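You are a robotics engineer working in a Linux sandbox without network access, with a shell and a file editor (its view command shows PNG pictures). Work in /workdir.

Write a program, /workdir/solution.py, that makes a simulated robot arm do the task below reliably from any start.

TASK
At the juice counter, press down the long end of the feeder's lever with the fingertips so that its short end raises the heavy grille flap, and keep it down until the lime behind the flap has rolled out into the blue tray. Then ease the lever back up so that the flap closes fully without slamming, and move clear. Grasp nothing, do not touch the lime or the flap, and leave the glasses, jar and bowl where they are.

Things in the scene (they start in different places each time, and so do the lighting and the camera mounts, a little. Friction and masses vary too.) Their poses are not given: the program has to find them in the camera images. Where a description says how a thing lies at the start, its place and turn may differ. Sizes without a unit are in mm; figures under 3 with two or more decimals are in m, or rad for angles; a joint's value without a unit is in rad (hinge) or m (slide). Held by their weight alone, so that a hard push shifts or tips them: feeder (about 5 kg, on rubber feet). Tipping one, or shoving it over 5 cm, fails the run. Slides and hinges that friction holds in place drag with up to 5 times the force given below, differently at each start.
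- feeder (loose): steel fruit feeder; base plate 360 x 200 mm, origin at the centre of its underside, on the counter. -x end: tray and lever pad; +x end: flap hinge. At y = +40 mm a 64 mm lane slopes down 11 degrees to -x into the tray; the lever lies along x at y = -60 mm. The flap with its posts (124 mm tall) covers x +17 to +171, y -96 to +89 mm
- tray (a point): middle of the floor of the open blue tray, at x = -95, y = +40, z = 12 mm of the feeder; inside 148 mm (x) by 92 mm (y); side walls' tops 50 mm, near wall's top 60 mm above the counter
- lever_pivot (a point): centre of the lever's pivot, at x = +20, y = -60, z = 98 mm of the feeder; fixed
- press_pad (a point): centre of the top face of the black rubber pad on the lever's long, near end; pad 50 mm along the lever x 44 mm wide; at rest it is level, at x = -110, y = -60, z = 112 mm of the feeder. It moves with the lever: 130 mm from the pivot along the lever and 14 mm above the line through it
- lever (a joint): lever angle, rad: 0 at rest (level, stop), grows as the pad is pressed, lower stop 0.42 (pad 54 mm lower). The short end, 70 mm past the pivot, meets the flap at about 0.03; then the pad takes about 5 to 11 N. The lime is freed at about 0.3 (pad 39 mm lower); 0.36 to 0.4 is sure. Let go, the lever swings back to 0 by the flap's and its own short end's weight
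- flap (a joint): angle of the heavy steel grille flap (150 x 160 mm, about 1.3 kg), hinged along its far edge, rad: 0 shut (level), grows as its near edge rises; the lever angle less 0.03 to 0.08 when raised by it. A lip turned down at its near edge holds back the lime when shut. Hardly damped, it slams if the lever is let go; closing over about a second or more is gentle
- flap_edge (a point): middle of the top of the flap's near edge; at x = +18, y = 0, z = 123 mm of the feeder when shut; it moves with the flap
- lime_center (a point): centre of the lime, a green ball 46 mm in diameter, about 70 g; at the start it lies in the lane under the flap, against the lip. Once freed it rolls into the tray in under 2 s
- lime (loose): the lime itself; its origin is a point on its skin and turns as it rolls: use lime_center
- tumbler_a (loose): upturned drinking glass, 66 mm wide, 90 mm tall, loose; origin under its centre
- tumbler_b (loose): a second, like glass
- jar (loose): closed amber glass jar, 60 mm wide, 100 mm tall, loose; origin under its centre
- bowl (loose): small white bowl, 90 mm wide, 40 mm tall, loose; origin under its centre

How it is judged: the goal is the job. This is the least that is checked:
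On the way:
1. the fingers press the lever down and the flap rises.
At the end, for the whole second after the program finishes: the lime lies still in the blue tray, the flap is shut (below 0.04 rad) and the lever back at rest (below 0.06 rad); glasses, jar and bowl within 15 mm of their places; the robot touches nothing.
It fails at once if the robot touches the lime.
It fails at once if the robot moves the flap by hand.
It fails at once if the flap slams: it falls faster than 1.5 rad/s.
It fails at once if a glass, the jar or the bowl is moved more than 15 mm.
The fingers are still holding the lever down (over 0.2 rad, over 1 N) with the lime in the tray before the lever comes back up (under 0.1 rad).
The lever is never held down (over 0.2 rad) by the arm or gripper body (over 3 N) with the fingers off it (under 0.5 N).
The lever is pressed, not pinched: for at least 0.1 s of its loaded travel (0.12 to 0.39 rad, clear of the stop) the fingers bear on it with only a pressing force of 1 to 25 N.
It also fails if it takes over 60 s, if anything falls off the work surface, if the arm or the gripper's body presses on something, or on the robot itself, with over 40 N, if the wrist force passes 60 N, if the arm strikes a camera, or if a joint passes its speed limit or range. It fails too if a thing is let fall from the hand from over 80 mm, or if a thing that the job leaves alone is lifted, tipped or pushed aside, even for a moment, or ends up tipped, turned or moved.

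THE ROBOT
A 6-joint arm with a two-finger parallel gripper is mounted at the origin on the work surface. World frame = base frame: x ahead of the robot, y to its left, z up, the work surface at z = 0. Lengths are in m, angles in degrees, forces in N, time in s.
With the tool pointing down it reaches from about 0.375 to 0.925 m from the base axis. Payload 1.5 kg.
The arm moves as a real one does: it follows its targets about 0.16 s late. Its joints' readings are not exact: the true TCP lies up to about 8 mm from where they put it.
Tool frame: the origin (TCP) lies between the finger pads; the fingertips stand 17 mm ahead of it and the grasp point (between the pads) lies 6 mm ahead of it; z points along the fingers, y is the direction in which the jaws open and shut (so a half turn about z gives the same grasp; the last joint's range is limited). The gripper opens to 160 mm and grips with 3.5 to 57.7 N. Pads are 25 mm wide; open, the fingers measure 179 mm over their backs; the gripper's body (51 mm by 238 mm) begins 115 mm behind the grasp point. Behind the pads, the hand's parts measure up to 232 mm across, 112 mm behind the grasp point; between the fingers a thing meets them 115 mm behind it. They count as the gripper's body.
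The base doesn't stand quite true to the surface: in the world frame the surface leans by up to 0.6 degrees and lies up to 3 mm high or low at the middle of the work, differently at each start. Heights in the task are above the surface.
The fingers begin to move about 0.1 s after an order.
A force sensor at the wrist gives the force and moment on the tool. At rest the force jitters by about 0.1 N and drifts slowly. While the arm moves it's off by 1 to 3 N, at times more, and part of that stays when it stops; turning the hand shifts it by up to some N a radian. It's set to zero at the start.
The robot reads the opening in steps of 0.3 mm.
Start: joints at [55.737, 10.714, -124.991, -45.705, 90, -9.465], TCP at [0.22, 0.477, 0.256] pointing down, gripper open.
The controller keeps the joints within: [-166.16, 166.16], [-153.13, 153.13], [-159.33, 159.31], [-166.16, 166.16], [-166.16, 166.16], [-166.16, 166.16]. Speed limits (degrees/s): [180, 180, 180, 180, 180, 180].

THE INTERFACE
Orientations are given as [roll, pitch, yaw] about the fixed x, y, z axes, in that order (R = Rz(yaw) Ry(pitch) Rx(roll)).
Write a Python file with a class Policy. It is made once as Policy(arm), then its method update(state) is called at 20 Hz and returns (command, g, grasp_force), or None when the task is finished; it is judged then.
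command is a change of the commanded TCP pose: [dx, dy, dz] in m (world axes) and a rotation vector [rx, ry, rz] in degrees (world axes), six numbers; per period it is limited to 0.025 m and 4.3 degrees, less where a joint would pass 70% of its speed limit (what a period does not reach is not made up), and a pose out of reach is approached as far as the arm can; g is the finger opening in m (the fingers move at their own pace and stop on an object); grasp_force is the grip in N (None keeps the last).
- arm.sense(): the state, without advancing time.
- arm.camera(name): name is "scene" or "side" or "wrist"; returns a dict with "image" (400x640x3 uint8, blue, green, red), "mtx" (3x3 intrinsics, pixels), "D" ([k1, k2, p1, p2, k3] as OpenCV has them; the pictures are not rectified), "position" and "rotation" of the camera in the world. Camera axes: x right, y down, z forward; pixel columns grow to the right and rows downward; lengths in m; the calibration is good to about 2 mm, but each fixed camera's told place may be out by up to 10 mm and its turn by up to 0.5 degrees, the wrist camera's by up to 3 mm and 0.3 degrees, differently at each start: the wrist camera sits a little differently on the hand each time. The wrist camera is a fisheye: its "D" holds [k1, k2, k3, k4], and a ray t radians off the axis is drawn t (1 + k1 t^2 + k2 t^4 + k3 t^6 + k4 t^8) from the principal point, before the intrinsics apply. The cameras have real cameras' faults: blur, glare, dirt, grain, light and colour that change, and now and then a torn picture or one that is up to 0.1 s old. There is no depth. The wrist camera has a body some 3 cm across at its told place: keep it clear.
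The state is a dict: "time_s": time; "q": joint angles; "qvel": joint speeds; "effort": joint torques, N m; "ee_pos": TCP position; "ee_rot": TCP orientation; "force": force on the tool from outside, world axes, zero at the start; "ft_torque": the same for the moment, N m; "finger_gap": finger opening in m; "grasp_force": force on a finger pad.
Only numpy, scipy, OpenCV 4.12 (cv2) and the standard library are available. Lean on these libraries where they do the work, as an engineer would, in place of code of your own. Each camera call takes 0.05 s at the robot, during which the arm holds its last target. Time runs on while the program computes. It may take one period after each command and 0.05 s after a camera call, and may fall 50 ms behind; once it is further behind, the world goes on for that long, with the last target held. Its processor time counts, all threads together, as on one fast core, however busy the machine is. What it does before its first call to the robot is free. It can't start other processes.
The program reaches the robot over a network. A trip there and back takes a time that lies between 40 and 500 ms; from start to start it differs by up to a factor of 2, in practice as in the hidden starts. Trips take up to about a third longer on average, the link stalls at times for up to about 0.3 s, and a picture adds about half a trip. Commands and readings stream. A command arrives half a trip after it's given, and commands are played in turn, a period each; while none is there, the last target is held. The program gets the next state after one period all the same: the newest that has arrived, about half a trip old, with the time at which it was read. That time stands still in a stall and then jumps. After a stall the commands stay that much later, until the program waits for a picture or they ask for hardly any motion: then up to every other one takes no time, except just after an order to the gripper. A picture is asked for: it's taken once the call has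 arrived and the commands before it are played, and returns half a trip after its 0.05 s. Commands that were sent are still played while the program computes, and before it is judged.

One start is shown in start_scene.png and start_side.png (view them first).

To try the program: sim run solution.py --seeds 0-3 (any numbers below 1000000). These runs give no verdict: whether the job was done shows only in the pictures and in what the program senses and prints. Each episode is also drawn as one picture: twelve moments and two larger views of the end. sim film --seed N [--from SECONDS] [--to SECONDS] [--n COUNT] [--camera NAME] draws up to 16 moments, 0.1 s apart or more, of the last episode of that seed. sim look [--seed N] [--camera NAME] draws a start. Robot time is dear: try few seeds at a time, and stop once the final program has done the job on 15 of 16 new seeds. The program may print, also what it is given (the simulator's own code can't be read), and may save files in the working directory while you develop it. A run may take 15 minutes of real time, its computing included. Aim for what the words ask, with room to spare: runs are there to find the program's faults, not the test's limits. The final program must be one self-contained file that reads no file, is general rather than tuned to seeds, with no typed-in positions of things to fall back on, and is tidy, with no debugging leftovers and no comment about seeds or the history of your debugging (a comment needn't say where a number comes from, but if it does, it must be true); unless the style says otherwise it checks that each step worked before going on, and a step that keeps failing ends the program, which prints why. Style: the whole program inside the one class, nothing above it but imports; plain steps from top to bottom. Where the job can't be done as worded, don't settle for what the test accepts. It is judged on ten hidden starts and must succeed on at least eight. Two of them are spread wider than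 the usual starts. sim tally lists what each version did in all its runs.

View /workdir/start_scene.png

View /workdir/start_side.png

```bash
cd /workdir; ls -la; sim --help; nproc; python3 -V
```

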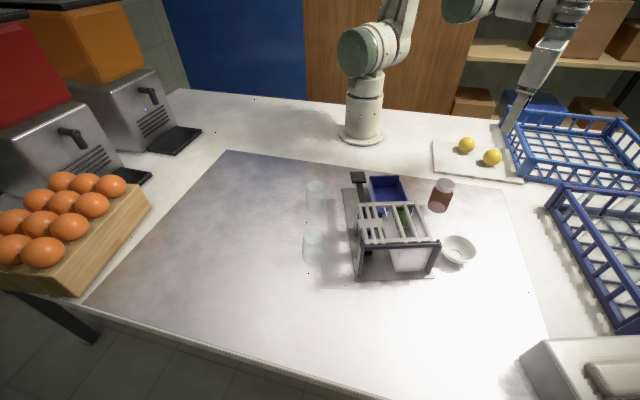

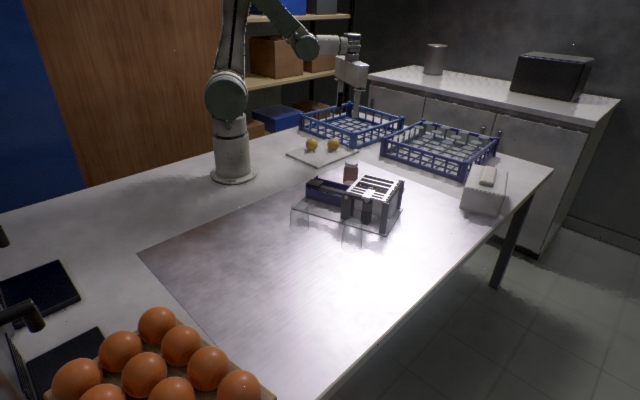

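```text
total 608
drwxr-xr-x  3 agent agent   4096 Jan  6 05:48 .
drwxr-xr-x 23 root  root    4096 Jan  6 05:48 ..
drwxr-xr-x  2 agent agent   4096 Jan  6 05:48 pics
-rw-r--r--  1 agent agent 289234 Jan  1  1970 start_scene.png
-rw-r--r--  1 agent agent 315741 Jan  1  1970 start_side.png
usage: sim [-h] {run,look,film,tally} ...

positional arguments:
  {run,look,film,tally}

options:
  -h, --help            show this help message and exit
4
Python 3.13.15
```

```bash
cd /workdir; for c in run look film tally; do sim $c --help; done; for s in 1 2 3 4 5 6; do sim look --seed $s; done; sim look --seed 1 --camera wrist; ls pics
```

```text
usage: sim run [-h] [--seeds SEEDS] [--film] program

positional arguments:
  program

options:
  -h, --help     show this help message and exit
  --seeds SEEDS
  --film
usage: sim look [-h] [--seed SEED] [--camera CAMERA]

options:
  -h, --help       show this help message and exit
  --seed SEED
  --camera CAMERA
usage: sim film [-h] [--seed SEED] [--from START] [--to STOP] [--n N]
                [--camera CAMERA]

options:
  -h, --help       show this help message and exit
  --seed SEED
  --from START
  --to STOP
  --n N
  --camera CAMERA
usage: sim tally [-h] [program]

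positional arguments:
  program

options:
  -h, --help  show this help message and exit
picture: /workdir/pics/look_1.png
picture: /workdir/pics/look_2.png
picture: /workdir/pics/look_3.png
picture: /workdir/pics/look_4.png
picture: /workdir/pics/look_5.png
picture: /workdir/pics/look_6.png
picture: /workdir/pics/look_7.png
look_1.png
look_2.png
look_3.png
look_4.png
look_5.png
look_6.png
look_7.png
```

```bash
cd /workdir; python3 -c "
import cv2,numpy as np
I=[cv2.imread(f'pics/look_{i}.png') for i in range(1,8)]
print([i.shape for i in I])
cv2.imwrite('m.png',np.vstack([np.hstack(I[0:2]),np.hstack(I[2:4]),np.hstack(I[4:6])]))"
```

View /workdir/m.png

View /workdir/pics/look_7.png

```text
[(400, 640, 3), (400, 640, 3), (400, 640, 3), (400, 640, 3), (400, 640, 3), (400, 640, 3), (400, 640, 3)]
```

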